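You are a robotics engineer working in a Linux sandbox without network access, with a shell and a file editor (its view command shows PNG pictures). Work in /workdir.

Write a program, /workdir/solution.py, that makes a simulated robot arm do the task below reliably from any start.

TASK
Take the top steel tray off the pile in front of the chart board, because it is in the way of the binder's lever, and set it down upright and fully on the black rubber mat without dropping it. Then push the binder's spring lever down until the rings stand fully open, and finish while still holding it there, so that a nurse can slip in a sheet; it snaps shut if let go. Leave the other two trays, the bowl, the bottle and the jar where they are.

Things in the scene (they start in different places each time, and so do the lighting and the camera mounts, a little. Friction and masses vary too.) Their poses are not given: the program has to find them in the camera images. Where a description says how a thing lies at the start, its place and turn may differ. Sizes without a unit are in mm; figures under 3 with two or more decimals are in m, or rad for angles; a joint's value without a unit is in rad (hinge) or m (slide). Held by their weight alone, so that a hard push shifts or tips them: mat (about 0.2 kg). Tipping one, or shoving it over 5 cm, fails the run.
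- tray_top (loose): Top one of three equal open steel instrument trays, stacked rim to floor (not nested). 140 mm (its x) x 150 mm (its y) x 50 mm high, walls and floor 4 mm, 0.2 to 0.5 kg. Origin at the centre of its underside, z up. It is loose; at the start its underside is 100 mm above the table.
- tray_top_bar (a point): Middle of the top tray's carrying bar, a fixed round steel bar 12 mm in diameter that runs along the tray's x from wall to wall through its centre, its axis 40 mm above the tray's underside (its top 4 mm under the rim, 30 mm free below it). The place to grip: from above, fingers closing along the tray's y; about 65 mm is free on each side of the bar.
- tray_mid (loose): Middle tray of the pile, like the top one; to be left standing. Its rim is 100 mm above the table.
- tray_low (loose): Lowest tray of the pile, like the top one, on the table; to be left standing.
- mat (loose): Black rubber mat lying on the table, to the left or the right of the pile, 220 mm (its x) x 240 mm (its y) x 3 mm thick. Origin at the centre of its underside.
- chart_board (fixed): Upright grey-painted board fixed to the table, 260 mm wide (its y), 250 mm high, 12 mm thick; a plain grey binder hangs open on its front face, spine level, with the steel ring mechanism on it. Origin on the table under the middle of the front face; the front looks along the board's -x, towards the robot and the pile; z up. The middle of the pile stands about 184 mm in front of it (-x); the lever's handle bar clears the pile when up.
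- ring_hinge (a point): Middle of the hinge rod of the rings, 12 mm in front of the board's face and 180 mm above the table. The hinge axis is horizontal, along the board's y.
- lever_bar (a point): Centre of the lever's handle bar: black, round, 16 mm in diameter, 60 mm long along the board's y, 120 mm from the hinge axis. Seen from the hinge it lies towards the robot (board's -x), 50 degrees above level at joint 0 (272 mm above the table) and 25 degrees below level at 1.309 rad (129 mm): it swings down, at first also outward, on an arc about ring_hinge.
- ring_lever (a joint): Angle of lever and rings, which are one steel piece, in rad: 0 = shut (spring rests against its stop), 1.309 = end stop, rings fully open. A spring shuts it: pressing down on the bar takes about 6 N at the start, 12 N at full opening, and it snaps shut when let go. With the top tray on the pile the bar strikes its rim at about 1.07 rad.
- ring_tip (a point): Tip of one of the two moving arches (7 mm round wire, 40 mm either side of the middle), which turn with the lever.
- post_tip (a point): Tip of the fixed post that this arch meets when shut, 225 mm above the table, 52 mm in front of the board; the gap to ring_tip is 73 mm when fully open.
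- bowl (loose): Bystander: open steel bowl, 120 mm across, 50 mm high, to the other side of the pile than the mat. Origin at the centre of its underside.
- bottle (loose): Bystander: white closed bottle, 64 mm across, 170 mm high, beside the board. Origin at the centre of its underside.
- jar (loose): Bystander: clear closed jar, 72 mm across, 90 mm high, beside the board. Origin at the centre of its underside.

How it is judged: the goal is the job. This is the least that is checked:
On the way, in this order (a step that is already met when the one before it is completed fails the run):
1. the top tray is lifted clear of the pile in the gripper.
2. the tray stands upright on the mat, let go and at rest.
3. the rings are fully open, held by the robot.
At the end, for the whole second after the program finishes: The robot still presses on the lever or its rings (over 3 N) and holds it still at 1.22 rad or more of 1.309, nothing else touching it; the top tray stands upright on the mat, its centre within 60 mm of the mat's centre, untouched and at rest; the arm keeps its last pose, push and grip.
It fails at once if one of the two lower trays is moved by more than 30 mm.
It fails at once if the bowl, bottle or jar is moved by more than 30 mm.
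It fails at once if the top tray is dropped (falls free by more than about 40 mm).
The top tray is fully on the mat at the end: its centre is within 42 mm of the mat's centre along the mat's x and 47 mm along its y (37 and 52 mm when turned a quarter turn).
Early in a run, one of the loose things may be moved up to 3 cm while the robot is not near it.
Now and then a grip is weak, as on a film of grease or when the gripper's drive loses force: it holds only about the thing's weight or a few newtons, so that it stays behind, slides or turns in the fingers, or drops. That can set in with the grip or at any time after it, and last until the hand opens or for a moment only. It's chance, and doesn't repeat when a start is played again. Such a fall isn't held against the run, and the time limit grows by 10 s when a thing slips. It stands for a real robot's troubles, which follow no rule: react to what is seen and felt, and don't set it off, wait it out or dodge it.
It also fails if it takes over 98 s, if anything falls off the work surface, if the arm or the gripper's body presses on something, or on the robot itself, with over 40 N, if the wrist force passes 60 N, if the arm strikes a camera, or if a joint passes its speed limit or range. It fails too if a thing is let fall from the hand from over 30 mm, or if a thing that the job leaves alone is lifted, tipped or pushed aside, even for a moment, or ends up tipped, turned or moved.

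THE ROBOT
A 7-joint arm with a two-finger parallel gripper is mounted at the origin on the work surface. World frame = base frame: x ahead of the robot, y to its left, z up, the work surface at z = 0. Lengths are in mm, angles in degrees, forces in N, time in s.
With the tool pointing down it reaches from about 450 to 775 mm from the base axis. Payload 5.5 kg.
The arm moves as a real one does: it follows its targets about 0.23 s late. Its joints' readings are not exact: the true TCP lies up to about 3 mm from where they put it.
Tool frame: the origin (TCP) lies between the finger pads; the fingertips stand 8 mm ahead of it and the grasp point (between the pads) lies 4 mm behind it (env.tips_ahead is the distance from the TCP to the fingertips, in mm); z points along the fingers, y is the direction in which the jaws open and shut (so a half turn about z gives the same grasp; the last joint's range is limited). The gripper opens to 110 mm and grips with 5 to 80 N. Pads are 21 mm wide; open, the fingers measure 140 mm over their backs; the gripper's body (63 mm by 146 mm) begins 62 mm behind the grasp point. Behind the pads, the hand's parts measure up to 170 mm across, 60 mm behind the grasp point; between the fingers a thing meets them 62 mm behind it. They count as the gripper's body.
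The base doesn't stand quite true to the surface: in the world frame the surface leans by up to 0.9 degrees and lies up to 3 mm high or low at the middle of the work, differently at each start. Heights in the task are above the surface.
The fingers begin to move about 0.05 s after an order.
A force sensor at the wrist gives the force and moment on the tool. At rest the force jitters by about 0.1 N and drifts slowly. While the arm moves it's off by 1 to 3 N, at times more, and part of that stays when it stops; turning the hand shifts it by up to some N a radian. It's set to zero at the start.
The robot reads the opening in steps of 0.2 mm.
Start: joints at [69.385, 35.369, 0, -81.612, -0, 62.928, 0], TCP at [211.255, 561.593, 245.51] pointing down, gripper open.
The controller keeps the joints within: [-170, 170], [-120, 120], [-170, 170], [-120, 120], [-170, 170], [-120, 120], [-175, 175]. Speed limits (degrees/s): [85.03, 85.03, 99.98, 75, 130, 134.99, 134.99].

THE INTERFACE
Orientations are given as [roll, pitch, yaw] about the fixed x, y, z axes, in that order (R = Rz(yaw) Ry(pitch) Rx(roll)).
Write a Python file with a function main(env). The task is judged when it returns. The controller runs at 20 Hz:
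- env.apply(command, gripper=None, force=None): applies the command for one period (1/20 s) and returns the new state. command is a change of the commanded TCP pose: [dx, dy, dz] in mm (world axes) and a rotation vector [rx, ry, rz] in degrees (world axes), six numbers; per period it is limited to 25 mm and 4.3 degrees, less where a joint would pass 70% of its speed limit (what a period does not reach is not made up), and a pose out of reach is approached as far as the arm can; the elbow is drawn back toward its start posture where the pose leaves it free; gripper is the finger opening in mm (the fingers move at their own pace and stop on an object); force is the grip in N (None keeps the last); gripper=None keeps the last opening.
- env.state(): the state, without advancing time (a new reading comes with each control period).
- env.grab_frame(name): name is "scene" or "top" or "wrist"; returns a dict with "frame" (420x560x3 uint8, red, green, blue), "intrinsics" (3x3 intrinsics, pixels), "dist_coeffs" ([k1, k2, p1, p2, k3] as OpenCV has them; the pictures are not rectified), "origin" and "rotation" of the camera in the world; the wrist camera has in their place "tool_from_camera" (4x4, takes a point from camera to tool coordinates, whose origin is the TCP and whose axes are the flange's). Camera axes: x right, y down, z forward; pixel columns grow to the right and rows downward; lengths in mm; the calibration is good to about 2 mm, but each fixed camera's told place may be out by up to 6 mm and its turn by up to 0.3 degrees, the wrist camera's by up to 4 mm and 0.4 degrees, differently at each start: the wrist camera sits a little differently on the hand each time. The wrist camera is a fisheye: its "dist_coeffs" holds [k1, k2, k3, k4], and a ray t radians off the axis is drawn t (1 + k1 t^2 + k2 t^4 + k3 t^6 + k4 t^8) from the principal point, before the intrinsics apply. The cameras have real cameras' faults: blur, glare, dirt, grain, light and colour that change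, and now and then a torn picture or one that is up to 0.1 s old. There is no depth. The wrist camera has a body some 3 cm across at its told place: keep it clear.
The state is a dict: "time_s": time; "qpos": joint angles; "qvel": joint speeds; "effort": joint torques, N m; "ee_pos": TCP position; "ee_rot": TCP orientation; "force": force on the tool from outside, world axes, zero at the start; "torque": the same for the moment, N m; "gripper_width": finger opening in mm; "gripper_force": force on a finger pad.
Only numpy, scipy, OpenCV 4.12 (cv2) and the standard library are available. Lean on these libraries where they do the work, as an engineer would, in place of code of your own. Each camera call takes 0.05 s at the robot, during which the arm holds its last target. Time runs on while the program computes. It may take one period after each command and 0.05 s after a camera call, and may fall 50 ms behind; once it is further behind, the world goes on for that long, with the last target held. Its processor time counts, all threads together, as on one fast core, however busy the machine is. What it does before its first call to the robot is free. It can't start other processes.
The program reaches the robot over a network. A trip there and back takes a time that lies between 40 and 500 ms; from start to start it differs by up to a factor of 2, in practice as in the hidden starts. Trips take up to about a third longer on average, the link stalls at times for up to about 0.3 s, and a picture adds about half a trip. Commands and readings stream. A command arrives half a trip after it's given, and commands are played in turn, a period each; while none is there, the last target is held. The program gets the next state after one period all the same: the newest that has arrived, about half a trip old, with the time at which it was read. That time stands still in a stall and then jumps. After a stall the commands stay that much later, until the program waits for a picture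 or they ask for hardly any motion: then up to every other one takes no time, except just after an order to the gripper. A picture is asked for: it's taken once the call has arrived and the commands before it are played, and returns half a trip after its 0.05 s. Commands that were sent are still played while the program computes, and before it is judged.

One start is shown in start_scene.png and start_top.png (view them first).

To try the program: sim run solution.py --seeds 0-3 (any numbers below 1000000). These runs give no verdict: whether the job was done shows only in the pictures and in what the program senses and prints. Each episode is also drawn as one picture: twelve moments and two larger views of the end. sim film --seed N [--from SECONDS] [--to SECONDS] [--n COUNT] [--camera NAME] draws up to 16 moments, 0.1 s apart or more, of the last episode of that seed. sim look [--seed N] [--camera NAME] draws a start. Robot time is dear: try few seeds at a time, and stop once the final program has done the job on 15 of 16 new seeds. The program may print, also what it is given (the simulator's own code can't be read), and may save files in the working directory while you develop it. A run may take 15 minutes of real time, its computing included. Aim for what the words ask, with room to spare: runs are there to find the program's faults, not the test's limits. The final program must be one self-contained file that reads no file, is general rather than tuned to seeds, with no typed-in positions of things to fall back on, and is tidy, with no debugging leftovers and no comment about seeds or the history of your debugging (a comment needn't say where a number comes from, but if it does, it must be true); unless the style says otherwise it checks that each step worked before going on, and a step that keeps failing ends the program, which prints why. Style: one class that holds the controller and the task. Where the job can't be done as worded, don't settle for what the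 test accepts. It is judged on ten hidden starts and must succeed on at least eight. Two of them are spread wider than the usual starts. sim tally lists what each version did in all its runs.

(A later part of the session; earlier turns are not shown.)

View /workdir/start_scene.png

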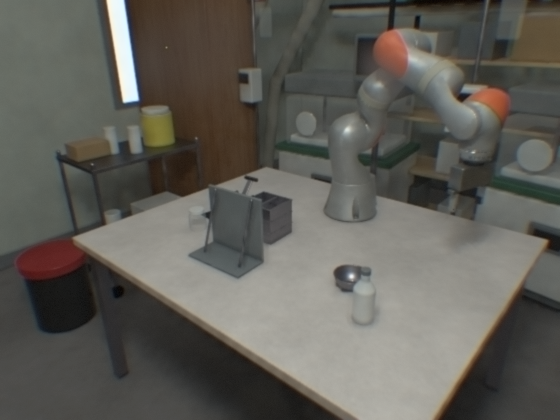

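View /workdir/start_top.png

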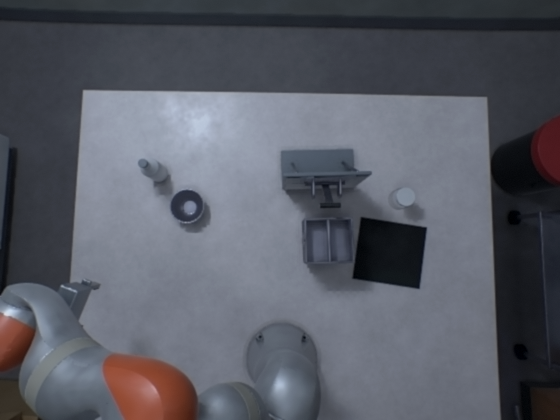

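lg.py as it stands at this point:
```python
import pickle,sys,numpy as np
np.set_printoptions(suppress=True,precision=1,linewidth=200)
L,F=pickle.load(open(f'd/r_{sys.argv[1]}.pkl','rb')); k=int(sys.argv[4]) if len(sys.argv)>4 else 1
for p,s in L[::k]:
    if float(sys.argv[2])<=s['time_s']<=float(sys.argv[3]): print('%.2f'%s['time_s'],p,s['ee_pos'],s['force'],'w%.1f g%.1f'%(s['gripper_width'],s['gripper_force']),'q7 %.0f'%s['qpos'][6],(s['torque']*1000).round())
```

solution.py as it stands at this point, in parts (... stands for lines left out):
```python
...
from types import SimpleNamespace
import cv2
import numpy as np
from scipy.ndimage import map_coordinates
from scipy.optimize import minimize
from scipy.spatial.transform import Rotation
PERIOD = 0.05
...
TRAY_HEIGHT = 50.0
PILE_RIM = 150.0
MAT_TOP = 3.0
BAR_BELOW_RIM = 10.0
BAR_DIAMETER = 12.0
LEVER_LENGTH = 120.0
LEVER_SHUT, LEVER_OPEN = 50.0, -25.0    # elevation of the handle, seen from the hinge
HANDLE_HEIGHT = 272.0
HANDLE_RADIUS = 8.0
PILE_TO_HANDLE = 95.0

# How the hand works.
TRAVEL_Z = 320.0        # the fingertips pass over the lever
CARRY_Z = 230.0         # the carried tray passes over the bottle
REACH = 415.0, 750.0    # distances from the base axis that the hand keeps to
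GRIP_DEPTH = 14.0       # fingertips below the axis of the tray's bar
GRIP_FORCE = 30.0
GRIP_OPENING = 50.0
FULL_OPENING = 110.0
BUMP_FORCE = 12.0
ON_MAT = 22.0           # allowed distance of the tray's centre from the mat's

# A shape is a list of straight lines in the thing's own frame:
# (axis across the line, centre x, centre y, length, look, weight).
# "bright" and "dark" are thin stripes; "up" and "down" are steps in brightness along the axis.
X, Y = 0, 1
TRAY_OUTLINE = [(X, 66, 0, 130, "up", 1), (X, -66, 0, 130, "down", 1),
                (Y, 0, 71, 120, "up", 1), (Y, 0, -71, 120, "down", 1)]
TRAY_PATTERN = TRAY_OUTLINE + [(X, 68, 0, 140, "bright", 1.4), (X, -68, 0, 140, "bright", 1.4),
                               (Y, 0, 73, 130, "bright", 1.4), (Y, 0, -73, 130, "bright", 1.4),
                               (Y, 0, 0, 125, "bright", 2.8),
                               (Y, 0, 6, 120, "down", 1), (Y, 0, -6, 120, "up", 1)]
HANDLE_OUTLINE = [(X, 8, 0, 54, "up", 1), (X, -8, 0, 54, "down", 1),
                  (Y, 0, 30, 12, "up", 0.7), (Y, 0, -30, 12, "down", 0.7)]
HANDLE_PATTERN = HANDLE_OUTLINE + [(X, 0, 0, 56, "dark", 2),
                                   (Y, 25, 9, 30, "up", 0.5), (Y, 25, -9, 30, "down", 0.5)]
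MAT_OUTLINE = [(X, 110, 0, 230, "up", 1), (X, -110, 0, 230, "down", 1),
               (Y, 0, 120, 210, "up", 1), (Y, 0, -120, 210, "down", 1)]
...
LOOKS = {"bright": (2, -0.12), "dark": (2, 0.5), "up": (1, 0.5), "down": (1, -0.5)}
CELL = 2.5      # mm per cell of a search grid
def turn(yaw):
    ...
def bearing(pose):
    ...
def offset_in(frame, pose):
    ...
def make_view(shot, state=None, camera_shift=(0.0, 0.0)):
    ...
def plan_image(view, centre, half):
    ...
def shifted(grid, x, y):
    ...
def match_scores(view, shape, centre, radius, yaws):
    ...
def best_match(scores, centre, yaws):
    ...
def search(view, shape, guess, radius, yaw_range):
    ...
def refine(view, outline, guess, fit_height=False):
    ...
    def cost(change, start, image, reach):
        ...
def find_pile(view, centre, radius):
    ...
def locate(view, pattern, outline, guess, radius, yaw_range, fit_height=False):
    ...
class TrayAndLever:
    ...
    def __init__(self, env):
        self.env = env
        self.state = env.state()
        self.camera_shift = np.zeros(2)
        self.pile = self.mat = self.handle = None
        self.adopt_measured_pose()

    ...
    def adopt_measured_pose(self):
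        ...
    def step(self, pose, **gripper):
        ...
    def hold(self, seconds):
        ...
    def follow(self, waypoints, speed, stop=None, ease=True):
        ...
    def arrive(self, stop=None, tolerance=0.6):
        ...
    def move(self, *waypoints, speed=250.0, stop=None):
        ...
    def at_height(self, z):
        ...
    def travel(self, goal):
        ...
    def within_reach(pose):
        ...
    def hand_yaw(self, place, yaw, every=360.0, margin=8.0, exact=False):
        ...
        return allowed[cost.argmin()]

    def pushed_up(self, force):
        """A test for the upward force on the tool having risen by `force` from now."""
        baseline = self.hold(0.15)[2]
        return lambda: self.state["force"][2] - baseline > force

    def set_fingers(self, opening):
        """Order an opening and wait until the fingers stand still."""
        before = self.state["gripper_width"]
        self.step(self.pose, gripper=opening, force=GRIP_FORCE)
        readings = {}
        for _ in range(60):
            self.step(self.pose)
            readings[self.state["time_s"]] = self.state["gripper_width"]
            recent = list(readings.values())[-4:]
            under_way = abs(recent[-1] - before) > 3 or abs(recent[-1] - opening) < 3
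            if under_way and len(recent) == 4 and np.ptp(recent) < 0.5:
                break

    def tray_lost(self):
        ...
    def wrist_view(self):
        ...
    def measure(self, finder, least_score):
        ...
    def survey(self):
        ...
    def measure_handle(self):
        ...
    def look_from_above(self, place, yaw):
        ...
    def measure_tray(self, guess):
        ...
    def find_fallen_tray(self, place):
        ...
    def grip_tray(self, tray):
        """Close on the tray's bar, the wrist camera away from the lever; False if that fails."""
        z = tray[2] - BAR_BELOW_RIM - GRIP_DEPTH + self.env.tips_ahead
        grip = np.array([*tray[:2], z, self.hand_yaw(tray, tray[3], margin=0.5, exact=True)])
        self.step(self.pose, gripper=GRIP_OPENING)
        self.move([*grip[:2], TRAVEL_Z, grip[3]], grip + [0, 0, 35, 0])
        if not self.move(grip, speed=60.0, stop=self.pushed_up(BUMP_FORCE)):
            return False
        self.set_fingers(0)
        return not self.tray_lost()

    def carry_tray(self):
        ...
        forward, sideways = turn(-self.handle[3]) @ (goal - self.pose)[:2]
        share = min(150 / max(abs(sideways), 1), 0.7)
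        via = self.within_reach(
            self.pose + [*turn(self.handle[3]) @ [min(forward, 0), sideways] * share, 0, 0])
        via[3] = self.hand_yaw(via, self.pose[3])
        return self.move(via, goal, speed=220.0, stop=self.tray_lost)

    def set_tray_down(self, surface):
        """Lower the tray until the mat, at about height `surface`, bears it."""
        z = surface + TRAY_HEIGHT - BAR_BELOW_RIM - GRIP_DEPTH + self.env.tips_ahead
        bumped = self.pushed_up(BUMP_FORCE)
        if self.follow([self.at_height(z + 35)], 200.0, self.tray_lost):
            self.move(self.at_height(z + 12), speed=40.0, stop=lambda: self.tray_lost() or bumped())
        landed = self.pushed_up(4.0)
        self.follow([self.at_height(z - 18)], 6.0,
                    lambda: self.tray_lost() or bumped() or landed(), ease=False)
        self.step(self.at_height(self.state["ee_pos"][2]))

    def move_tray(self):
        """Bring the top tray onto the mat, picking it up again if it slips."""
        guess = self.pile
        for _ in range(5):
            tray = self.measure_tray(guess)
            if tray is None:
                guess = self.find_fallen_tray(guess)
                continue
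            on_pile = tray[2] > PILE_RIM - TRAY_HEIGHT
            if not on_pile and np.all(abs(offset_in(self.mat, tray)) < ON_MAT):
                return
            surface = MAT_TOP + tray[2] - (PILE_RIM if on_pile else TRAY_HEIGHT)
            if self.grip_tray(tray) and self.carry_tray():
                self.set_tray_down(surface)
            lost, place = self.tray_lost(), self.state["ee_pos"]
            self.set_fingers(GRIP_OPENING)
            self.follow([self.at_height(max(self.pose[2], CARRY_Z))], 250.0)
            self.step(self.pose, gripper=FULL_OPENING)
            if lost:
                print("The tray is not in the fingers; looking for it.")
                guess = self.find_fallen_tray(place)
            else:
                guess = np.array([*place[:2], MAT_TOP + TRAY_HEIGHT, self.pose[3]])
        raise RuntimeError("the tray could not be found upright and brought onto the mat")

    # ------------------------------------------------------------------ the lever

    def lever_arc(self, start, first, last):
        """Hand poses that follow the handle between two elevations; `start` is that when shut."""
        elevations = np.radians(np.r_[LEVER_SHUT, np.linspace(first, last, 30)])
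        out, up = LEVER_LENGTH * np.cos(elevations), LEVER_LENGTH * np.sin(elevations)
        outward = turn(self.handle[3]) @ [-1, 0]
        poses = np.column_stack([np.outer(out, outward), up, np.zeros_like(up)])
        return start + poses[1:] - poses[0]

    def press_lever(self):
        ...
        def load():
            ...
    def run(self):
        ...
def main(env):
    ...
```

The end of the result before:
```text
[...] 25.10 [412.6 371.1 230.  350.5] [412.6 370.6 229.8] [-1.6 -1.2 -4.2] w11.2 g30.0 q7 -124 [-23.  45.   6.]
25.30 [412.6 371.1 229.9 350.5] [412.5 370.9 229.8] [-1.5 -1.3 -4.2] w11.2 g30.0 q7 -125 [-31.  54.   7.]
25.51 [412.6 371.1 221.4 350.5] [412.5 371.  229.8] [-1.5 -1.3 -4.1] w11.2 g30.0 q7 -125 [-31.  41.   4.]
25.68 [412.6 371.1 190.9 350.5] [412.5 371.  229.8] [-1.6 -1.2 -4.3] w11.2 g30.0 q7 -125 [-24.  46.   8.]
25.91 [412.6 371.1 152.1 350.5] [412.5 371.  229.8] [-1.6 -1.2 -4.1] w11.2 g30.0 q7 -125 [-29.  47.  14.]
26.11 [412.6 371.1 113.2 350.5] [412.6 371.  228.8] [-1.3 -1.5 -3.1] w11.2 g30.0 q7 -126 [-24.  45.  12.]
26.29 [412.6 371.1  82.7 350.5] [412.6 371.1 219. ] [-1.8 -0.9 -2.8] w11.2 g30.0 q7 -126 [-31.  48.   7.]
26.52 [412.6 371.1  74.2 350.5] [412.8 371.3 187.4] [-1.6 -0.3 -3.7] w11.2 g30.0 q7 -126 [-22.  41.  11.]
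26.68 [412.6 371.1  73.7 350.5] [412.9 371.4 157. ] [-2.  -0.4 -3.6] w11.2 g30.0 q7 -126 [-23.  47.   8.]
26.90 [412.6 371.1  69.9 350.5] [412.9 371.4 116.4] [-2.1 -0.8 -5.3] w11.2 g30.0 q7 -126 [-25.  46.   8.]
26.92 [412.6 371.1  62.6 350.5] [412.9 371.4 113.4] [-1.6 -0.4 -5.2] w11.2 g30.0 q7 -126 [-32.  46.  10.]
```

```bash
cd /workdir; python3 - <<'E'
s=open('solution.py').read()
a=s.index('    def set_tray_down'); b=s.index('    def move_tray')
s=s[:a]+'''    def set_tray_down(self, surface):
        """Lower the tray until the mat, at about height `surface`, bears it.

        The arm is stiff and its readings come late, so the grip is eased first: on landing
        the bar slides up between the pads, which limits the force.
        """
        z = surface + TRAY_HEIGHT - BAR_BELOW_RIM - GRIP_DEPTH + self.env.tips_ahead
        bumped = self.pushed_up(6.0)
        if not self.follow([self.at_height(z + 35)], 200.0, self.tray_lost):
            return
        self.step(self.pose, gripper=0, force=LANDING_GRIP_FORCE)
        if self.move(self.at_height(z + 12), speed=40.0, stop=lambda: self.tray_lost() or bumped()):
            landed = self.pushed_up(1.5)
            self.follow([self.at_height(z - 12)], 5.0, lambda: self.tray_lost() or landed(),
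                        ease=False)

'''+s[b:]
a=s.index('    def lever_arc'); b=s.index('    def run(')
s=s[:a]+'''    def touch_handle(self):
        """Bring the fingertips onto the handle; returns the hand's height there, or None."""
        outward = turn(self.handle[3]) @ [-1, 0]
        slant = np.array([*0.65 * outward, -1, 0])      # partly the way the handle will go
        z = self.handle[2] + HANDLE_RADIUS + self.env.tips_ahead
        touch = np.array([*self.handle[:2] - 3.5 * outward, z,
                          self.hand_yaw(self.handle, self.handle[3], margin=3.0)])
        above = touch - 9 * slant
        self.step(self.pose, gripper=LEVER_OPENING)
        self.move(self.at_height(TRAVEL_Z), [*above[:2], TRAVEL_Z, above[3]], above)
        self.unloaded = self.hold(0.4)
        free_heights = [self.pose[2]]

        def touching():
            if self.load() > 1.8:
                return True
            free_heights.append(self.state["ee_pos"][2])
            return False

        missed = self.follow([touch + 11 * slant], 2.4, touching, ease=False)
        return None if missed else free_heights[-1]

    def lever_path(self, touch_z, depths):
        """Hand poses that hold the handle down by the given depths.

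        While the lever is steep the fingertips run ahead of the handle's rolling surface,
        so that friction helps and cannot lock the lever; later they return to its middle.
        """
        shut = np.radians(LEVER_SHUT)
        elevation = np.arcsin(np.sin(shut) - np.asarray(depths) / LEVER_LENGTH)
        outward = turn(self.handle[3]) @ [-1, 0]
        swing = LEVER_LENGTH * (np.cos(elevation) - np.cos(shut))
        lead_now = max((self.pose - self.handle)[:2] @ outward - swing[0], -12)
        lead = np.interp(np.degrees(elevation), [-10, 20, LEVER_SHUT], [0, lead_now + 7, lead_now])
        return np.array([[*self.handle[:2] + out * outward, touch_z - depth, self.pose[3]]
                         for out, depth in zip(swing + lead, depths)])

    def load(self):
        """Size of the force that the lever puts on the hand."""
        return np.linalg.norm(self.state["force"] - self.unloaded)

    def press_lever(self):
        """Push the handle along its arc to the end stop; False if that fails."""
        touch_z = self.touch_handle()
        if touch_z is None:
            return False
        stroke = LEVER_LENGTH * (np.sin(np.radians(LEVER_SHUT)) - np.sin(np.radians(LEVER_OPEN)))
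        path = self.lever_path(touch_z, np.linspace(touch_z - self.pose[2], stroke - 2.5, 60))
        self.follow(path, 45.0, lambda: self.load() > 30)
        self.arrive()
        self.hold(0.4)
        print(touch_z, self.handle, self.load())
        if self.load() < 5:
            return False
        last_bit = self.lever_path(touch_z, [stroke + 5])
        stopped = not self.follow(last_bit, 0.55, self.pushed_up(3.0), ease=False)
        print(stopped, self.load(), touch_z - self.state["ee_pos"][2], stroke)
        self.hold(1.5)
        print(stopped, self.load(), touch_z - self.state["ee_pos"][2])
        return stopped

'''+s[b:]
s=s.replace('''GRIP_OPENING = 50.0
''','''LANDING_GRIP_FORCE = 8.0
GRIP_OPENING = 50.0
LEVER_OPENING = 26.0    # the fingertips straddle the lever's arm
''').replace("self.pile = self.mat = self.handle = None","self.pile = self.mat = self.handle = self.unloaded = None")
s=s.replace('''            surface = MAT_TOP + tray[2] - (PILE_RIM if on_pile else TRAY_HEIGHT)
''','''            surface = MAT_TOP + tray[2] - (PILE_RIM if on_pile else TRAY_HEIGHT)
            if guess is self.pile:
                self.handle[2] = HANDLE_HEIGHT + tray[2] - PILE_RIM
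''')
s=s.replace("self.step(self.pose, gripper=opening, force=GRIP_FORCE)","self.step(self.pose, gripper=opening, force=force)").replace("def set_fingers(self, opening):","def set_fingers(self, opening, force=None):").replace("self.set_fingers(0)","self.set_fingers(0, GRIP_FORCE)")
open('solution.py','w').write(s)
E
cat solution.py tail.py > dev.py; sim run dev.py --seeds 0; python3 lg.py 395132 29 99 3
```

```text
seed 0: ran (61.54 s, 1.77 s of it while the program computed)
  peaks (forces smoothed over 0.04 s; joint_speed as a share of its limit): {'wrist_N': 22.07, 'joint_speed': 0.56}
  printed:
    0.0 adopt_measured_pose None w110.4 [0. 0. 0.]
    0.0 survey None [517.  -24.8 150.  -12. ] [605.4 -61.5 272.  -15. ] [408.2 381.6   3.   -9. ] [0. 0.]
    10.8 measure_handle None [517.  -24.8 150.  -12. ] [600.  -60.3 272.  -14.3] [408.2 381.6   3.   -9. ] [-1.3  1.6]
    13.7 measure_tray [515.  -25.6 152.2 -12.6] [412.6 371.    3.   -9.5]
    19.9 grip_tray True w11.2 [-1.4 -1.2  0.1]
    25.4 carry_tray True w11.2 [-1.6 -1.2 -4.2]
    31.5 set_tray_down None w11.6 [-2.6 -2.3  3.7]
    35.8 measure_tray [412.2 371.6  52.9 350.4] [408.8 368.    3.   -9.7]
    289.8496729103932 [600.  -60.3 274.2 -14.3] 12.095045330357724
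    True 15.877680343635049 143.1165036130365 142.6395245831613
    True 21.888100873047957 143.33794153741755
    59.8 press_lever True w26.0 [-13.8   2.9  17.9]
    tag 395132
seed 0 drawn, picture: /workdir/pics/film_7_0.png
1 run
29.13 [412.6 371.   50.  350.5] [412.5 370.9  51.1] [-1.6 -1.1 -3.9] w11.6 g8.0 q7 -127 [-23.  37.  13.]
29.29 [412.6 371.   49.3 350.5] [412.5 371.   51.1] [-1.4 -1.1 -4.1] w11.6 g8.0 q7 -127 [-19.  39.   9.]
29.44 [412.6 371.   48.5 350.5] [412.5 370.9  51.1] [-1.6 -1.  -4.1] w11.6 g8.0 q7 -127 [-22.  44.   9.]
29.59 [412.6 371.   47.8 350.5] [412.5 370.9  51.1] [-1.6 -1.  -4. ] w11.6 g8.0 q7 -127 [-19.  40.  11.]
29.72 [412.6 371.   47.  350.5] [412.5 371.   50.9] [-1.5 -1.1 -4.1] w11.6 g8.0 q7 -127 [-21.  47.  10.]
29.86 [412.6 371.   46.3 350.5] [412.5 370.9  50.4] [-1.4 -0.8 -4. ] w11.6 g8.0 q7 -127 [-16.  49.   8.]
30.04 [412.6 371.   45.6 350.5] [412.5 370.9  49.6] [-1.6 -1.2 -4. ] w11.6 g8.0 q7 -127 [-28.  45.   9.]
30.15 [412.6 371.   44.8 350.5] [412.5 370.9  49.1] [-1.7 -1.2 -3.8] w11.6 g8.0 q7 -127 [-28.  39.   6.]
30.33 [412.6 371.   44.1 350.5] [412.5 370.9  48.2] [-1.6 -1.1 -3.9] w11.6 g8.0 q7 -127 [-19.  42.   3.]
30.49 [412.6 371.   43.3 350.5] [412.5 370.9  47.4] [-1.4 -1.  -4. ] w11.6 g8.0 q7 -128 [-23.  36.   8.]
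30.62 [412.6 371.   42.6 350.5] [412.5 370.9  46.7] [-1.6 -1.3 -4.1] w11.6 g8.0 q7 -128 [-18.  39.   5.]
30.78 [412.6 371.   41.8 350.5] [412.5 370.9  45.9] [-1.5 -0.8 -3.9] w11.6 g8.0 q7 -128 [-28.  41.   4.]
30.94 [412.6 371.   41.1 350.5] [412.5 370.9  45.1] [-1.7 -1.3 -3.5] w11.6 g8.0 q7 -128 [-30.  40.   4.]
31.09 [412.6 371.   40.4 350.5] [412.5 370.9  44.4] [-1.5 -1.3 -3.9] w11.6 g8.0 q7 -128 [-28.  44.   3.]
31.24 [412.6 371.   39.6 350.5] [412.5 371.   43.7] [-1.4 -1.  -4.1] w11.6 g8.0 q7 -128 [-23.  44.  11.]
31.39 [412.6 371.   38.9 350.5] [412.5 370.9  42.9] [-1.6 -1.2 -3.9] w11.6 g8.0 q7 -128 [-26.  37.   4.]
31.54 [412.6 371.   38.1 350.5] [412.6 370.9  42.2] [-2.6 -2.3  3.7] w11.6 g8.0 q7 -128 [-250.  264.    6.]
31.68 [412.6 371.   38.1 350.5] [412.6 371.   41.9] [-5.2 -5.3 16.4] w11.6 g8.0 q7 -128 [-872.  730.  -13.]
31.84 [412.6 371.   38.1 350.5] [412.7 371.   41.2] [-4.1 -5.6 16.9] w11.6 g8.0 q7 -128 [-932.  534.  -11.]
31.97 [412.6 371.   38.1 350.5] [412.7 370.9  40.5] [-1.3 -2.3  0.2] w11.6 g8.0 q7 -128 [-250.   20.   -3.]
32.13 [412.6 371.   38.1 350.5] [412.6 370.9  39.4] [-1.7 -2.1  1. ] w11.6 g8.0 q7 -128 [-228.   74.   -6.]
32.29 [412.6 371.   38.1 350.5] [412.6 371.   38.6] [-1.4 -1.2 -0. ] w28.7 g0.0 q7 -128 [-32.  45.  11.]
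32.44 [412.6 371.   38.1 350.5] [412.6 371.   38.3] [-1.6 -1.1  0.3] w49.1 g0.0 q7 -128 [-32.  44.  12.]
32.59 [412.6 371.   38.1 350.5] [412.6 371.   38.2] [-1.6 -1.2  0.2] w50.0 g0.0 q7 -128 [-35.  48.   3.]
32.73 [412.6 371.   38.9 350.5] [412.6 371.   38.1] [-1.6 -1.2  0.2] w50.0 g0.0 q7 -128 [-38.  49.  14.]
32.87 [412.6 371.   48.7 350.5] [412.6 371.   38.1] [-1.4 -1.1  0.3] w50.0 g0.0 q7 -128 [-38.  51.  10.]
33.04 [412.6 371.   74.9 350.5] [412.6 371.   38.1] [-1.5 -1.2  0.2] w50.0 g0.0 q7 -128 [-35.  50.  12.]
33.19 [412.6 371.  110.1 350.5] [412.6 371.   38.2] [-1.3 -1.1  0.2] w50.0 g0.0 q7 -128 [-35.  46.   4.]
33.34 [412.6 371.  146.1 350.5] [412.6 371.   40.8] [-1.1 -1.4 -0.6] w50.0 g0.0 q7 -128 [-31.  43.   6.]
33.48 [412.6 371.  181.9 350.5] [412.6 371.   51.5] [-1.4 -0.4 -0.9] w50.0 g0.0 q7 -128 [-43.  67.  13.]
33.62 [412.6 371.  212.5 350.5] [412.8 371.1  71.6] [-0.8 -0.3 -0.9] w50.0 g0.0 q7 -128 [-36.  53.   9.]
33.77 [412.6 371.  227.6 350.5] [413.  371.4  99.7] [-0.1 -1.7 -0.6] w50.0 g0.0 q7 -128 [-41.  42.   8.]
33.93 [412.6 371.  230.  350.5] [413.2 371.5 137.5] [-0.7 -1.8  0.4] w50.0 g0.0 q7 -128 [-40.  49.   9.]
34.09 [412.6 371.  231.  350.5] [413.3 371.6 174.1] [-1.5 -1.5  1.5] w50.0 g0.0 q7 -128 [-30.  44.   9.]
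34.23 [412.6 371.  243.2 350.5] [413.2 371.5 201.8] [-1.5 -1.8  1.2] w50.0 g0.0 q7 -128 [-38.  44.  12.]
34.39 [412.6 371.  276.  350.5] [412.9 371.3 220.3] [-2.2 -1.7  0.9] w50.0 g0.0 q7 -128 [-40.  45.   6.]
34.53 [412.6 371.  319.8 350.5] [412.8 371.1 226.9] [-1.9 -0.9  0.5] w88.9 g0.0 q7 -128 [-34.  53.  12.]
34.69 [450.1 364.7 320.  350.5] [412.6 371.  231.7] [-1.7 -1.3 -0.6] w109.3 g0.0 q7 -128 [-30.  43.  13.]
34.84 [468.8 361.6 320.  350.5] [412.6 371.  245.2] [-1.9 -0.4 -1.6] w110.0 g0.0 q7 -128 [-37.  52.  12.]
34.98 [471.7 361.1 320.  350.5] [412.9 371.4 270.1] [-2.4 -2.1 -1.4] w110.0 g0.0 q7 -128 [-36.  49.   5.]
35.13 [471.7 361.1 320.  350.5] [421.2 370.5 302. ] [-2.5 -2.4  2.7] w110.0 g0.0 q7 -129 [-17. 167.  11.]
35.29 [471.7 361.1 320.  350.5] [444.8 366.4 314.9] [-2.2 -1.4  1.9] w110.0 g0.0 q7 -131 [-43.  11.   2.]
35.44 [471.7 361.1 320.  350.5] [461.6 363.1 318.5] [-1.  -2.   0.2] w110.0 g0.0 q7 -132 [-47. -15.   6.]
35.57 [471.7 361.1 320.  350.5] [467.9 361.8 319.4] [-0.7 -1.8  0.3] w110.0 g0.0 q7 -133 [-46.  12.  12.]
35.73 [471.7 361.1 320.  350.5] [470.7 361.3 319.8] [-1.4 -1.   0.1] w110.0 g0.0 q7 -133 [-37.  45.   8.]
37.13 [471.7 361.1 320.  350.5] [471.7 361.1 320. ] [-1.7 -1.2  0.1] w110.0 g0.0 q7 -133 [-34.  57.   8.]
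37.28 [472.5 358.7 320.  350.5] [471.8 361.  320. ] [-1.7 -1.1  0.2] w110.0 g0.0 q7 -133 [-33.  59.  10.]
37.42 [477.3 344.  320.  350.3] [471.8 361.  320. ] [-1.7 -1.2  0.2] w110.0 g0.0 q7 -133 [-33.  53.  10.]
37.56 [486.9 314.3 320.  350. ] [471.7 361.1 320. ] [-1.7 -1.1  0.2] w108.4 g0.0 q7 -133 [-37.  52.   1.]
37.73 [498.2 279.4 320.  349.6] [471.8 360.8 320. ] [-1.7 -1.   0.2] w50.8 g0.0 q7 -133 [-21.  55.  11.]
37.88 [509.6 244.4 320.  349.2] [473. 357. 320.] [-2.5 -0.2  0.7] w26.9 g0.0 q7 -134 [40. 77.  4.]
38.03 [520.9 209.4 320.  348.8] [477.8 342.9 320. ] [-3.   0.6  0.3] w26.0 g0.0 q7 -135 [52. 79.  7.]
38.18 [532.3 174.4 320.  348.4] [486.5 317.2 320. ] [-2.4 -0.5  1.5] w26.0 g0.0 q7 -137 [ 9. 56.  9.]
38.33 [543.6 139.4 320.  348. ] [497.1 285.3 320. ] [-1.5 -0.8  0.7] w26.0 g0.0 q7 -140 [-16.  51.   8.]
38.48 [555.  104.4 320.  347.6] [507.7 253.1 320. ] [-1.8 -0.9  0.3] w26.0 g0.0 q7 -144 [-26.  52.   8.]
38.62 [566.3  69.4 320.  347.2] [519.  218.4 320. ] [-1.8 -1.2 -0.8] w26.0 g0.0 q7 -147 [-30.  45.  11.]
38.78 [577.7  34.4 320.  346.8] [531.  181.6 320. ] [-0.1 -0.9  0.3] w26.0 g0.0 q7 -151 [-36.  40.   5.]
38.92 [589.   -0.7 320.  346.4] [541.7 148.6 320. ] [-0.7 -1.5  0.5] w26.0 g0.0 q7 -154 [-25.  42.  10.]
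39.08 [600.3 -35.5 320.  346. ] [553.6 111.7 320. ] [-2.1 -0.3 -0.2] w26.0 g0.0 q7 -158 [-22.  42.   7.]
39.23 [609.1 -62.6 317.2 345.7] [564.3  78.7 320. ] [-3.   0.4 -0.6] w26.0 g0.0 q7 -161 [-34.  48.  12.]
39.35 [609.1 -62.6 301.7 345.7] [573.8  49.6 320. ] [-2.5 -0.4  0.5] w26.0 g0.0 q7 -164 [-28.  52.   7.]
39.53 [609.1 -62.6 299.2 345.7] [587.7   7.  320. ] [-2.  -0.5 -0.4] w26.0 g0.0 q7 -168 [-14.  39.   8.]
39.68 [609.1 -62.6 299.2 345.7] [598.7 -27.1 320. ] [-0.5 -1.4  1.2] w26.0 g0.0 q7 -171 [-89.  22.  10.]
39.83 [609.1 -62.6 299.2 345.7] [605.5 -49.7 314.6] [-1.8 -3.2  0. ] w26.0 g0.0 q7 -172 [-135.    4.    3.]
39.98 [609.1 -62.6 299.2 345.7] [608.  -58.7 305.7] [-1.5 -1.5 -0.9] w26.0 g0.0 q7 -172 [-69.  27.   8.]
40.13 [609.1 -62.6 299.2 345.7] [608.8 -61.6 301.2] [-1.7 -1.1 -0.4] w26.0 g0.0 q7 -173 [-47.  43.   5.]
40.28 [609.1 -62.6 299.2 345.7] [609.  -62.3 299.8] [-1.5 -0.9  0.1] w26.0 g0.0 q7 -173 [-33.  39.  12.]
40.42 [609.1 -62.6 299.2 345.7] [609.1 -62.5 299.4] [-1.6 -0.9  0.2] w26.0 g0.0 q7 -173 [-33.  45.  12.]
40.57 [609.1 -62.6 299.2 345.7] [609.1 -62.6 299.3] [-1.5 -1.   0.2] w26.0 g0.0 q7 -173 [-24.  47.   6.]
40.73 [609.1 -62.6 299.2 345.7] [609.1 -62.6 299.2] [-1.6 -0.9  0.2] w26.0 g0.0 q7 -172 [-32.  42.   7.]
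40.87 [608.9 -62.5 298.9 345.7] [609.1 -62.6 299.3] [-1.6 -0.7  0.1] w26.0 g0.0 q7 -172 [-32.  39.   5.]
41.01 [608.7 -62.5 298.6 345.7] [609.1 -62.6 299.2] [-1.7 -0.9  0.2] w26.0 g0.0 q7 -172 [-27.  44.   6.]
41.17 [608.5 -62.5 298.3 345.7] [609.1 -62.6 299.2] [-1.6 -0.8  0.3] w26.0 g0.0 q7 -172 [-25.  44.  14.]
41.33 [608.3 -62.4 298.  345.7] [609.1 -62.6 299.1] [-1.5 -0.8  0.3] w26.0 g0.0 q7 -172 [-25.  44.   9.]
41.48 [608.1 -62.4 297.7 345.7] [608.9 -62.5 298.9] [-1.4 -0.7  0.1] w26.0 g0.0 q7 -172 [-27.  41.  11.]
41.63 [607.9 -62.3 297.4 345.7] [608.7 -62.6 298.6] [-1.6 -0.8  0.1] w26.0 g0.0 q7 -172 [-22.  46.  12.]
41.78 [607.8 -62.3 297.1 345.7] [608.6 -62.5 298.4] [-1.6 -0.8  0.2] w26.0 g0.0 q7 -172 [-22.  45.  11.]
41.93 [607.6 -62.2 296.8 345.7] [608.4 -62.5 298.1] [-1.5 -1.   0.2] w26.0 g0.0 q7 -172 [-34.  39.  12.]
42.08 [607.4 -62.2 296.5 345.7] [608.2 -62.4 297.8] [-1.5 -0.8  0.1] w26.0 g0.0 q7 -172 [-35.  45.   9.]
42.23 [607.2 -62.1 296.2 345.7] [608.  -62.3 297.5] [-1.4 -0.9  0.3] w26.0 g0.0 q7 -172 [-24.  36.  12.]
42.38 [607.  -62.1 295.9 345.7] [607.8 -62.3 297.2] [-1.6 -1.   0.1] w26.0 g0.0 q7 -172 [-34.  41.  11.]
42.53 [606.8 -62.  295.6 345.7] [607.6 -62.2 296.9] [-1.7 -1.1  0.1] w26.0 g0.0 q7 -172 [-36.  45.   8.]
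42.67 [606.6 -62.  295.3 345.7] [607.4 -62.2 296.6] [-1.4 -1.2  0.2] w26.0 g0.0 q7 -172 [-35.  44.   4.]
42.83 [606.4 -61.9 295.  345.7] [607.2 -62.1 296.3] [-1.3 -1.   0.1] w26.0 g0.0 q7 -172 [-32.  41.   4.]
42.98 [606.2 -61.9 294.7 345.7] [607.  -62.1 296. ] [-1.5 -1.   0.2] w26.0 g0.0 q7 -172 [-27.  38.   0.]
43.12 [606.  -61.8 294.4 345.7] [606.8 -62.1 295.7] [-1.5 -0.9  0.1] w26.0 g0.0 q7 -172 [-31.  39.   7.]
43.28 [605.9 -61.8 294.1 345.7] [606.7 -62.  295.4] [-1.5 -1.2  0.3] w26.0 g0.0 q7 -172 [-25.  41.   1.]
43.42 [605.7 -61.7 293.8 345.7] [606.5 -62.  295.1] [-1.5 -1.   0.1] w26.0 g0.0 q7 -172 [-28.  39.  10.]
43.56 [605.5 -61.7 293.5 345.7] [606.3 -61.9 294.8] [-1.4 -0.8  0.2] w26.0 g0.0 q7 -172 [-30.  43.  11.]
43.73 [605.3 -61.6 293.2 345.7] [606.1 -61.9 294.5] [-1.6 -0.9  0.2] w26.0 g0.0 q7 -172 [-31.  44.  15.]
43.87 [605.1 -61.6 292.9 345.7] [605.9 -61.8 294.2] [-1.7 -1.2  0.2] w26.0 g0.0 q7 -172 [-23.  45.  10.]
44.02 [604.9 -61.5 292.6 345.7] [605.7 -61.8 293.9] [-1.4 -1.   0.2] w26.0 g0.0 q7 -172 [-32.  39.   7.]
44.17 [604.7 -61.5 292.3 345.7] [605.5 -61.7 293.6] [-1.4 -0.9  0.3] w26.0 g0.0 q7 -172 [-39.  45.  10.]
44.32 [604.5 -61.4 292.  345.7] [605.4 -61.7 293.3] [-1.6 -1.1  0.1] w26.0 g0.0 q7 -172 [-32.  44.  11.]
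44.48 [604.3 -61.4 291.7 345.7] [605.2 -61.6 293.1] [-1.5 -1.   0. ] w26.0 g0.0 q7 -172 [-30.  41.   8.]
44.63 [604.1 -61.3 291.4 345.7] [605.  -61.6 292.7] [-1.5 -1.3  0.1] w26.0 g0.0 q7 -172 [-34.  44.   8.]
44.78 [604.  -61.3 291.1 345.7] [604.8 -61.5 292.5] [-1.7 -0.9  0. ] w26.0 g0.0 q7 -172 [-31.  48.   8.]
44.92 [603.8 -61.2 290.8 345.7] [604.6 -61.5 292.2] [-1.6 -0.9  0.1] w26.0 g0.0 q7 -172 [-35.  43.   9.]
45.08 [603.6 -61.2 290.5 345.7] [604.5 -61.4 291.9] [-1.5 -1.3  0.3] w26.0 g0.0 q7 -172 [-35.  41.  14.]
45.23 [603.4 -61.1 290.2 345.7] [604.2 -61.4 291.6] [-1.7 -1.3  0.1] w26.0 g0.0 q7 -172 [-40.  44.  14.]
45.35 [603.2 -61.1 289.9 345.7] [604.1 -61.3 291.3] [-1.5 -1.2  0.1] w26.0 g0.0 q7 -172 [-33.  47.   8.]
45.52 [603.  -61.  289.6 345.7] [603.9 -61.3 291. ] [-1.6 -1.3  0.1] w26.0 g0.0 q7 -172 [-36.  42.   6.]
45.67 [602.8 -61.  289.3 345.7] [603.7 -61.3 290.7] [-1.6 -1.2  0.1] w26.0 g0.0 q7 -172 [-36.  46.   7.]
45.82 [602.6 -60.9 289.  345.7] [603.5 -61.2 290.4] [-1.6 -1.1  0.1] w26.0 g0.0 q7 -172 [-25.  41.   7.]
45.95 [602.4 -60.9 288.7 345.7] [603.3 -61.1 290.1] [-1.6 -1.2  0. ] w26.0 g0.0 q7 -172 [-31.  47.   2.]
46.13 [602.2 -60.9 288.4 345.7] [603.2 -61.1 289.8] [-0.9 -1.3  2.4] w26.0 g1.1 q7 -172 [ -33. -107.  -16.]
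46.27 [601.9 -60.8 288.3 345.7] [603.1 -61.  289.7] [-0.2 -1.6  5.7] w26.0 g2.8 q7 -172 [  -8. -210.  -22.]
46.42 [599.7 -60.2 286.5 345.7] [603.  -61.1 289.5] [-1.1 -1.3  7.7] w26.0 g3.9 q7 -172 [ 54. -47.   4.]
46.58 [595.5 -59.1 282.9 345.7] [602.7 -61.  289.2] [-2.4 -1.5  9.8] w26.0 g4.8 q7 -172 [128. 245.  31.]
46.73 [590.7 -57.9 278.4 345.7] [602.4 -60.9 289. ] [-3.5 -1.2 10.8] w26.0 g5.3 q7 -172 [181. 406.  42.]
46.85 [586.1 -56.7 273.7 345.7] [602.  -60.8 288.7] [-2.8 -1.2 10.4] w26.0 g5.1 q7 -172 [152. 325.  33.]
47.03 [581.7 -55.6 268.8 345.7] [599.7 -60.2 286.7] [-2.6 -1.  10. ] w26.0 g4.9 q7 -172 [205. 255.  33.]
47.17 [577.6 -54.6 263.6 345.7] [596.5 -59.4 284. ] [-2.2 -1.4  9.5] w26.0 g4.6 q7 -171 [113. 192.  24.]
47.33 [573.7 -53.6 258.3 345.7] [591.7 -58.2 279.4] [-0.9 -1.9  8.1] w26.0 g3.9 q7 -171 [-53.  -3.   1.]
47.48 [570.  -52.6 252.7 345.7] [587.3 -57.1 274.9] [-0.  -2.6  6.3] w26.0 g3.1 q7 -171 [-219. -311.  -27.]
47.60 [566.7 -51.8 247.  345.7] [584.  -56.3 271.1] [ 1.7 -3.4  5. ] w26.0 g2.5 q7 -171 [-354. -600.  -64.]
47.77 [563.6 -51.  241.1 345.7] [579.1 -55.  265.2] [ 2.3 -3.   5. ] w26.0 g2.4 q7 -171 [-340. -717.  -73.]
47.91 [561.4 -50.4 234.8 345.7] [575.6 -54.1 260.5] [ 3.1 -2.4  4.7] w26.0 g2.5 q7 -171 [-318. -759.  -84.]
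48.08 [559.9 -50.1 228.3 345.7] [571.4 -53.  254.1] [ 2.5 -2.9  5. ] w26.0 g2.6 q7 -171 [-298. -813.  -74.]
48.23 [558.7 -49.8 221.7 345.7] [567.9 -52.2 248.4] [ 2.5 -3.3  5.4] w26.0 g2.7 q7 -171 [-300. -855.  -89.]
48.35 [557.9 -49.5 215.1 345.7] [565.6 -51.6 243.8] [ 3.2 -2.8  5.9] w26.0 g2.8 q7 -171 [-318. -887.  -91.]
48.53 [557.5 -49.4 208.4 345.7] [562.4 -50.8 236.3] [-2.3 -2.6  8.4] w26.0 g4.0 q7 -171 [-150.    9.   -1.]
48.68 [557.4 -49.4 201.7 345.7] [560.3 -50.2 229.8] [-8.6 -1.2 10.8] w26.0 g5.3 q7 -171 [ 251. 1407.  141.]
48.83 [557.7 -49.5 195.1 345.7] [558.6 -49.8 223.2] [-12.4   0.4  11.3] w26.0 g5.7 q7 -171 [ 522. 2084.  215.]
48.98 [558.3 -49.7 188.4 345.7] [557.8 -49.5 216.5] [-10.8   0.4  11.2] w26.0 g5.4 q7 -171 [ 600. 1946.  202.]
49.13 [559.3 -49.9 181.8 345.7] [557.2 -49.4 209.8] [-11.    1.4  10.8] w26.0 g5.1 q7 -171 [ 632. 1847.  196.]
49.28 [560.6 -50.2 175.2 345.7] [557.1 -49.3 203.2] [-10.4   1.6  10.2] w26.0 g5.0 q7 -171 [ 637. 1764.  184.]
49.42 [562.  -50.6 168.7 345.7] [557.3 -49.4 196.9] [-10.2   0.8   9.9] w26.0 g4.8 q7 -171 [ 596. 1731.  179.]
49.58 [563.8 -51.  162.2 345.7] [557.9 -49.5 190.2] [-10.2   1.4   9.9] w26.0 g4.7 q7 -171 [ 603. 1677.  176.]
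49.71 [565.8 -51.6 156.  345.7] [558.7 -49.7 184.3] [-9.5  1.  10. ] w26.0 g4.6 q7 -171 [ 635. 1639.  174.]
49.86 [567.5 -52.  151.5 345.7] [559.8 -50.  177.8] [-9.6  1.6  9.2] w26.0 g4.6 q7 -171 [ 655. 1611.  168.]
50.03 [568.2 -52.2 149.8 345.7] [561.4 -50.4 170.1] [-9.   1.9  9.3] w26.0 g4.5 q7 -171 [ 699. 1581.  168.]
50.17 [568.3 -52.2 149.7 345.7] [563.  -50.8 164. ] [-9.3  2.   9.3] w26.0 g4.5 q7 -171 [ 724. 1568.  167.]
50.33 [568.3 -52.2 149.7 345.7] [565.  -51.3 157.7] [-9.3  2.1  8.9] w26.0 g4.5 q7 -171 [ 770. 1537.  163.]
50.48 [568.3 -52.2 149.7 345.7] [566.5 -51.7 153.4] [-9.3  2.1  8.6] w26.0 g4.5 q7 -171 [ 792. 1530.  163.]
50.63 [568.3 -52.2 149.7 345.7] [567.4 -51.9 150.9] [-9.3  2.2  8.9] w26.0 g4.5 q7 -171 [ 797. 1523.  165.]
50.73 [568.3 -52.2 149.7 345.7] [567.7 -51.9 150.3] [-9.1  2.2  9.2] w26.0 g4.5 q7 -171 [ 785. 1520.  167.]
50.93 [568.3 -52.2 149.7 345.7] [567.8 -52.  149.9] [-9.2  2.2  9. ] w26.0 g4.5 q7 -171 [ 793. 1544.  170.]
51.08 [568.3 -52.2 149.7 345.7] [567.9 -51.9 149.8] [-9.1  2.1  9.1] w26.0 g4.5 q7 -171 [ 801. 1545.  168.]
51.23 [568.3 -52.2 149.7 345.7] [567.9 -52.  149.8] [-9.3  2.2  9. ] w26.0 g4.5 q7 -171 [ 798. 1541.  170.]
51.35 [568.3 -52.2 149.7 345.7] [567.9 -52.  149.8] [-9.2  2.1  9. ] w26.0 g4.5 q7 -171 [ 799. 1546.  171.]
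51.52 [568.3 -52.2 149.7 345.7] [567.9 -52.  149.8] [-9.2  2.1  9.2] w26.0 g4.5 q7 -171 [ 797. 1548.  166.]
51.67 [568.3 -52.2 149.6 345.7] [567.9 -52.  149.8] [-9.2  2.2  9.1] w26.0 g4.5 q7 -171 [ 799. 1552.  167.]
51.83 [568.4 -52.2 149.5 345.7] [567.9 -52.  149.8] [-9.2  2.2  9.1] w26.0 g4.4 q7 -171 [ 798. 1554.  171.]
51.98 [568.4 -52.2 149.4 345.7] [567.9 -52.  149.8] [-9.3  2.1  9.1] w26.0 g4.4 q7 -171 [ 798. 1549.  169.]
52.13 [568.4 -52.2 149.4 345.7] [567.9 -51.9 149.7] [-9.3  2.1  9.1] w26.0 g4.4 q7 -171 [ 802. 1554.  167.]
52.28 [568.5 -52.2 149.3 345.7] [567.9 -52.  149.7] [-9.4  2.1  9. ] w26.0 g4.4 q7 -171 [ 802. 1571.  171.]
52.43 [568.5 -52.3 149.2 345.7] [567.9 -52.  149.6] [-9.4  2.2  9. ] w26.0 g4.4 q7 -171 [ 810. 1580.  170.]
52.58 [568.5 -52.3 149.1 345.7] [568.  -52.  149.5] [-9.4  2.2  8.9] w26.0 g4.4 q7 -171 [ 815. 1589.  179.]
52.73 [568.6 -52.3 149.1 345.7] [568.  -52.  149.4] [-9.4  2.1  8.8] w26.0 g4.4 q7 -171 [ 811. 1593.  181.]
52.87 [568.6 -52.3 149.  345.7] [568.  -52.  149.4] [-9.4  2.3  8.9] w26.0 g4.4 q7 -171 [ 822. 1609.  165.]
53.03 [568.7 -52.3 148.9 345.7] [568.1 -52.  149.3] [-9.5  2.2  8.9] w26.0 g4.4 q7 -171 [ 837. 1615.  174.]
53.15 [568.7 -52.3 148.8 345.7] [568.1 -52.  149.2] [-9.6  2.3  8.9] w26.0 g4.4 q7 -171 [ 838. 1628.  174.]
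53.33 [568.7 -52.3 148.8 345.7] [568.1 -52.  149.1] [-9.6  2.3  8.8] w26.0 g4.4 q7 -171 [ 838. 1633.  176.]
53.47 [568.8 -52.3 148.7 345.7] [568.2 -52.  149.1] [-9.7  2.4  8.9] w26.0 g4.4 q7 -171 [ 834. 1651.  179.]
53.63 [568.8 -52.3 148.6 345.7] [568.2 -52.  149. ] [-9.7  2.4  8.9] w26.0 g4.3 q7 -171 [ 845. 1661.  180.]
53.77 [568.8 -52.3 148.5 345.7] [568.2 -52.  148.9] [-9.9  2.4  8.7] w26.0 g4.3 q7 -171 [ 841. 1665.  179.]
53.93 [568.9 -52.3 148.5 345.7] [568.3 -52.  148.8] [-9.9  2.3  8.8] w26.0 g4.3 q7 -171 [ 859. 1685.  182.]
54.06 [568.9 -52.3 148.4 345.7] [568.3 -52.  148.8] [-9.   1.9  9.1] w26.0 g4.4 q7 -171 [ 763. 1504.  162.]
54.23 [568.9 -52.4 148.3 345.7] [568.4 -52.1 148.7] [-9.1  2.   9.2] w26.0 g4.5 q7 -171 [ 786. 1545.  167.]
54.38 [569.  -52.4 148.2 345.7] [568.4 -52.1 148.6] [-9.3  2.   9.1] w26.0 g4.5 q7 -171 [ 798. 1552.  171.]
54.53 [569.  -52.4 148.2 345.7] [568.4 -52.1 148.5] [-9.3  2.2  9. ] w26.0 g4.4 q7 -171 [ 802. 1563.  171.]
54.67 [569.  -52.4 148.1 345.7] [568.5 -52.1 148.5] [-9.4  2.1  9.1] w26.0 g4.4 q7 -171 [ 803. 1570.  171.]
54.83 [569.1 -52.4 148.  345.7] [568.5 -52.1 148.4] [-9.3  2.2  9. ] w26.0 g4.4 q7 -171 [ 812. 1582.  175.]
54.98 [569.1 -52.4 148.  345.7] [568.5 -52.1 148.3] [-9.4  2.2  9.1] w26.0 g4.4 q7 -171 [ 814. 1593.  174.]
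55.13 [569.1 -52.4 147.9 345.7] [568.6 -52.1 148.2] [-9.5  2.1  8.9] w26.0 g4.4 q7 -171 [ 821. 1597.  173.]
55.28 [569.2 -52.4 147.8 345.7] [568.6 -52.2 148.2] [-9.5  2.2  9. ] w26.0 g4.4 q7 -171 [ 824. 1609.  179.]
55.42 [569.2 -52.4 147.7 345.7] [568.6 -52.1 148.1] [-9.6  2.3  9. ] w26.0 g4.4 q7 -171 [ 827. 1617.  178.]
55.57 [569.2 -52.4 147.7 345.7] [568.7 -52.2 148. ] [-9.5  2.4  8.9] w26.0 g4.4 q7 -171 [ 835. 1625.  178.]
55.73 [569.3 -52.4 147.6 345.7] [568.7 -52.2 147.9] [-9.6  2.2  8.9] w26.0 g4.4 q7 -171 [ 830. 1635.  175.]
55.86 [569.3 -52.5 147.5 345.7] [568.7 -52.2 147.9] [-9.7  2.3  9. ] w26.0 g4.4 q7 -171 [ 834. 1650.  180.]
56.02 [569.3 -52.5 147.4 345.7] [568.7 -52.1 147.8] [-9.8  2.3  8.9] w26.0 g4.4 q7 -171 [ 841. 1657.  179.]
56.17 [569.4 -52.5 147.4 345.7] [568.8 -52.2 147.7] [-9.8  2.5  8.8] w26.0 g4.3 q7 -171 [ 839. 1672.  179.]
56.33 [569.4 -52.5 147.3 345.7] [568.8 -52.2 147.6] [-9.8  2.4  8.8] w26.0 g4.3 q7 -171 [ 854. 1678.  187.]
56.47 [569.4 -52.5 147.2 345.7] [568.8 -52.2 147.5] [-9.9  2.3  8.8] w26.0 g4.3 q7 -171 [ 856. 1678.  184.]
56.63 [569.5 -52.5 147.1 345.7] [568.9 -52.2 147.5] [-9.2  2.1  9.1] w26.0 g4.5 q7 -171 [ 783. 1535.  173.]
56.78 [569.5 -52.5 147.1 345.7] [569.  -52.2 147.4] [-9.2  1.9  9.2] w26.0 g4.5 q7 -171 [ 790. 1549.  170.]
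56.93 [569.6 -52.5 147.  345.7] [569.  -52.3 147.4] [-9.3  2.1  9. ] w26.0 g4.5 q7 -171 [ 794. 1554.  174.]
57.08 [569.6 -52.5 146.9 345.7] [569.  -52.2 147.3] [-9.3  2.1  9.1] w26.0 g4.5 q7 -171 [ 793. 1559.  169.]
57.23 [569.6 -52.5 146.8 345.7] [569.  -52.3 147.2] [-9.3  2.2  9.2] w26.0 g4.4 q7 -171 [ 800. 1571.  171.]
57.38 [569.7 -52.5 146.8 345.7] [569.1 -52.3 147.1] [-9.5  2.1  9. ] w26.0 g4.4 q7 -171 [ 808. 1586.  174.]
57.52 [569.7 -52.6 146.7 345.7] [569.1 -52.3 147.1] [-9.4  2.2  9.2] w26.0 g4.4 q7 -171 [ 811. 1594.  178.]
57.68 [569.7 -52.6 146.6 345.7] [569.2 -52.3 147. ] [-9.6  2.2  9. ] w26.0 g4.4 q7 -171 [ 816. 1598.  175.]
57.83 [569.8 -52.6 146.5 345.7] [569.2 -52.3 146.9] [-9.6  2.2  9.1] w26.0 g4.4 q7 -171 [ 817. 1597.  172.]
57.97 [569.8 -52.6 146.5 345.7] [569.2 -52.3 146.8] [-9.6  2.3  9.4] w26.0 g4.6 q7 -171 [ 834. 1647.  177.]
58.10 [569.8 -52.6 146.4 345.7] [569.2 -52.3 146.8] [-10.2   2.3  10.7] w26.0 g5.2 q7 -171 [ 875. 1756.  186.]
58.25 [569.9 -52.6 146.3 345.7] [569.3 -52.3 146.7] [-10.9   2.6  11.9] w26.0 g5.8 q7 -171 [ 915. 1879.  199.]
58.43 [569.9 -52.6 146.3 345.7] [569.3 -52.3 146.7] [-11.5   2.5  13.5] w26.0 g6.6 q7 -171 [ 965. 2013.  215.]
58.58 [569.9 -52.6 146.3 345.7] [569.3 -52.3 146.6] [-12.3   2.8  14.9] w26.0 g7.3 q7 -171 [1011. 2137.  230.]
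58.70 [569.9 -52.6 146.3 345.7] [569.3 -52.3 146.6] [-12.8   2.7  15.8] w26.0 g7.8 q7 -171 [1042. 2229.  236.]
58.85 [569.9 -52.6 146.3 345.7] [569.4 -52.3 146.6] [-13.3   3.   17. ] w26.0 g8.4 q7 -171 [1081. 2343.  249.]
59.03 [569.9 -52.6 146.3 345.7] [569.3 -52.3 146.5] [-13.6   2.9  17.6] w26.0 g8.7 q7 -171 [1105. 2418.  248.]
59.16 [569.9 -52.6 146.3 345.7] [569.3 -52.3 146.5] [-13.7   2.9  17.8] w26.0 g8.8 q7 -171 [1112. 2425.  257.]
59.33 [569.9 -52.6 146.3 345.7] [569.3 -52.3 146.5] [-13.8   2.9  17.8] w26.0 g8.8 q7 -171 [1109. 2432.  260.]
59.48 [569.9 -52.6 146.3 345.7] [569.3 -52.3 146.5] [-13.7   3.   17.9] w26.0 g8.8 q7 -171 [1112. 2434.  262.]
59.63 [569.9 -52.6 146.3 345.7] [569.3 -52.3 146.5] [-13.8   3.   17.9] w26.0 g8.8 q7 -171 [1113. 2444.  261.]
59.78 [569.9 -52.6 146.3 345.7] [569.3 -52.3 146.5] [-13.7   3.   17.9] w26.0 g8.8 q7 -171 [1116. 2440.  253.]
```

View /workdir/pics/film_7_0.png

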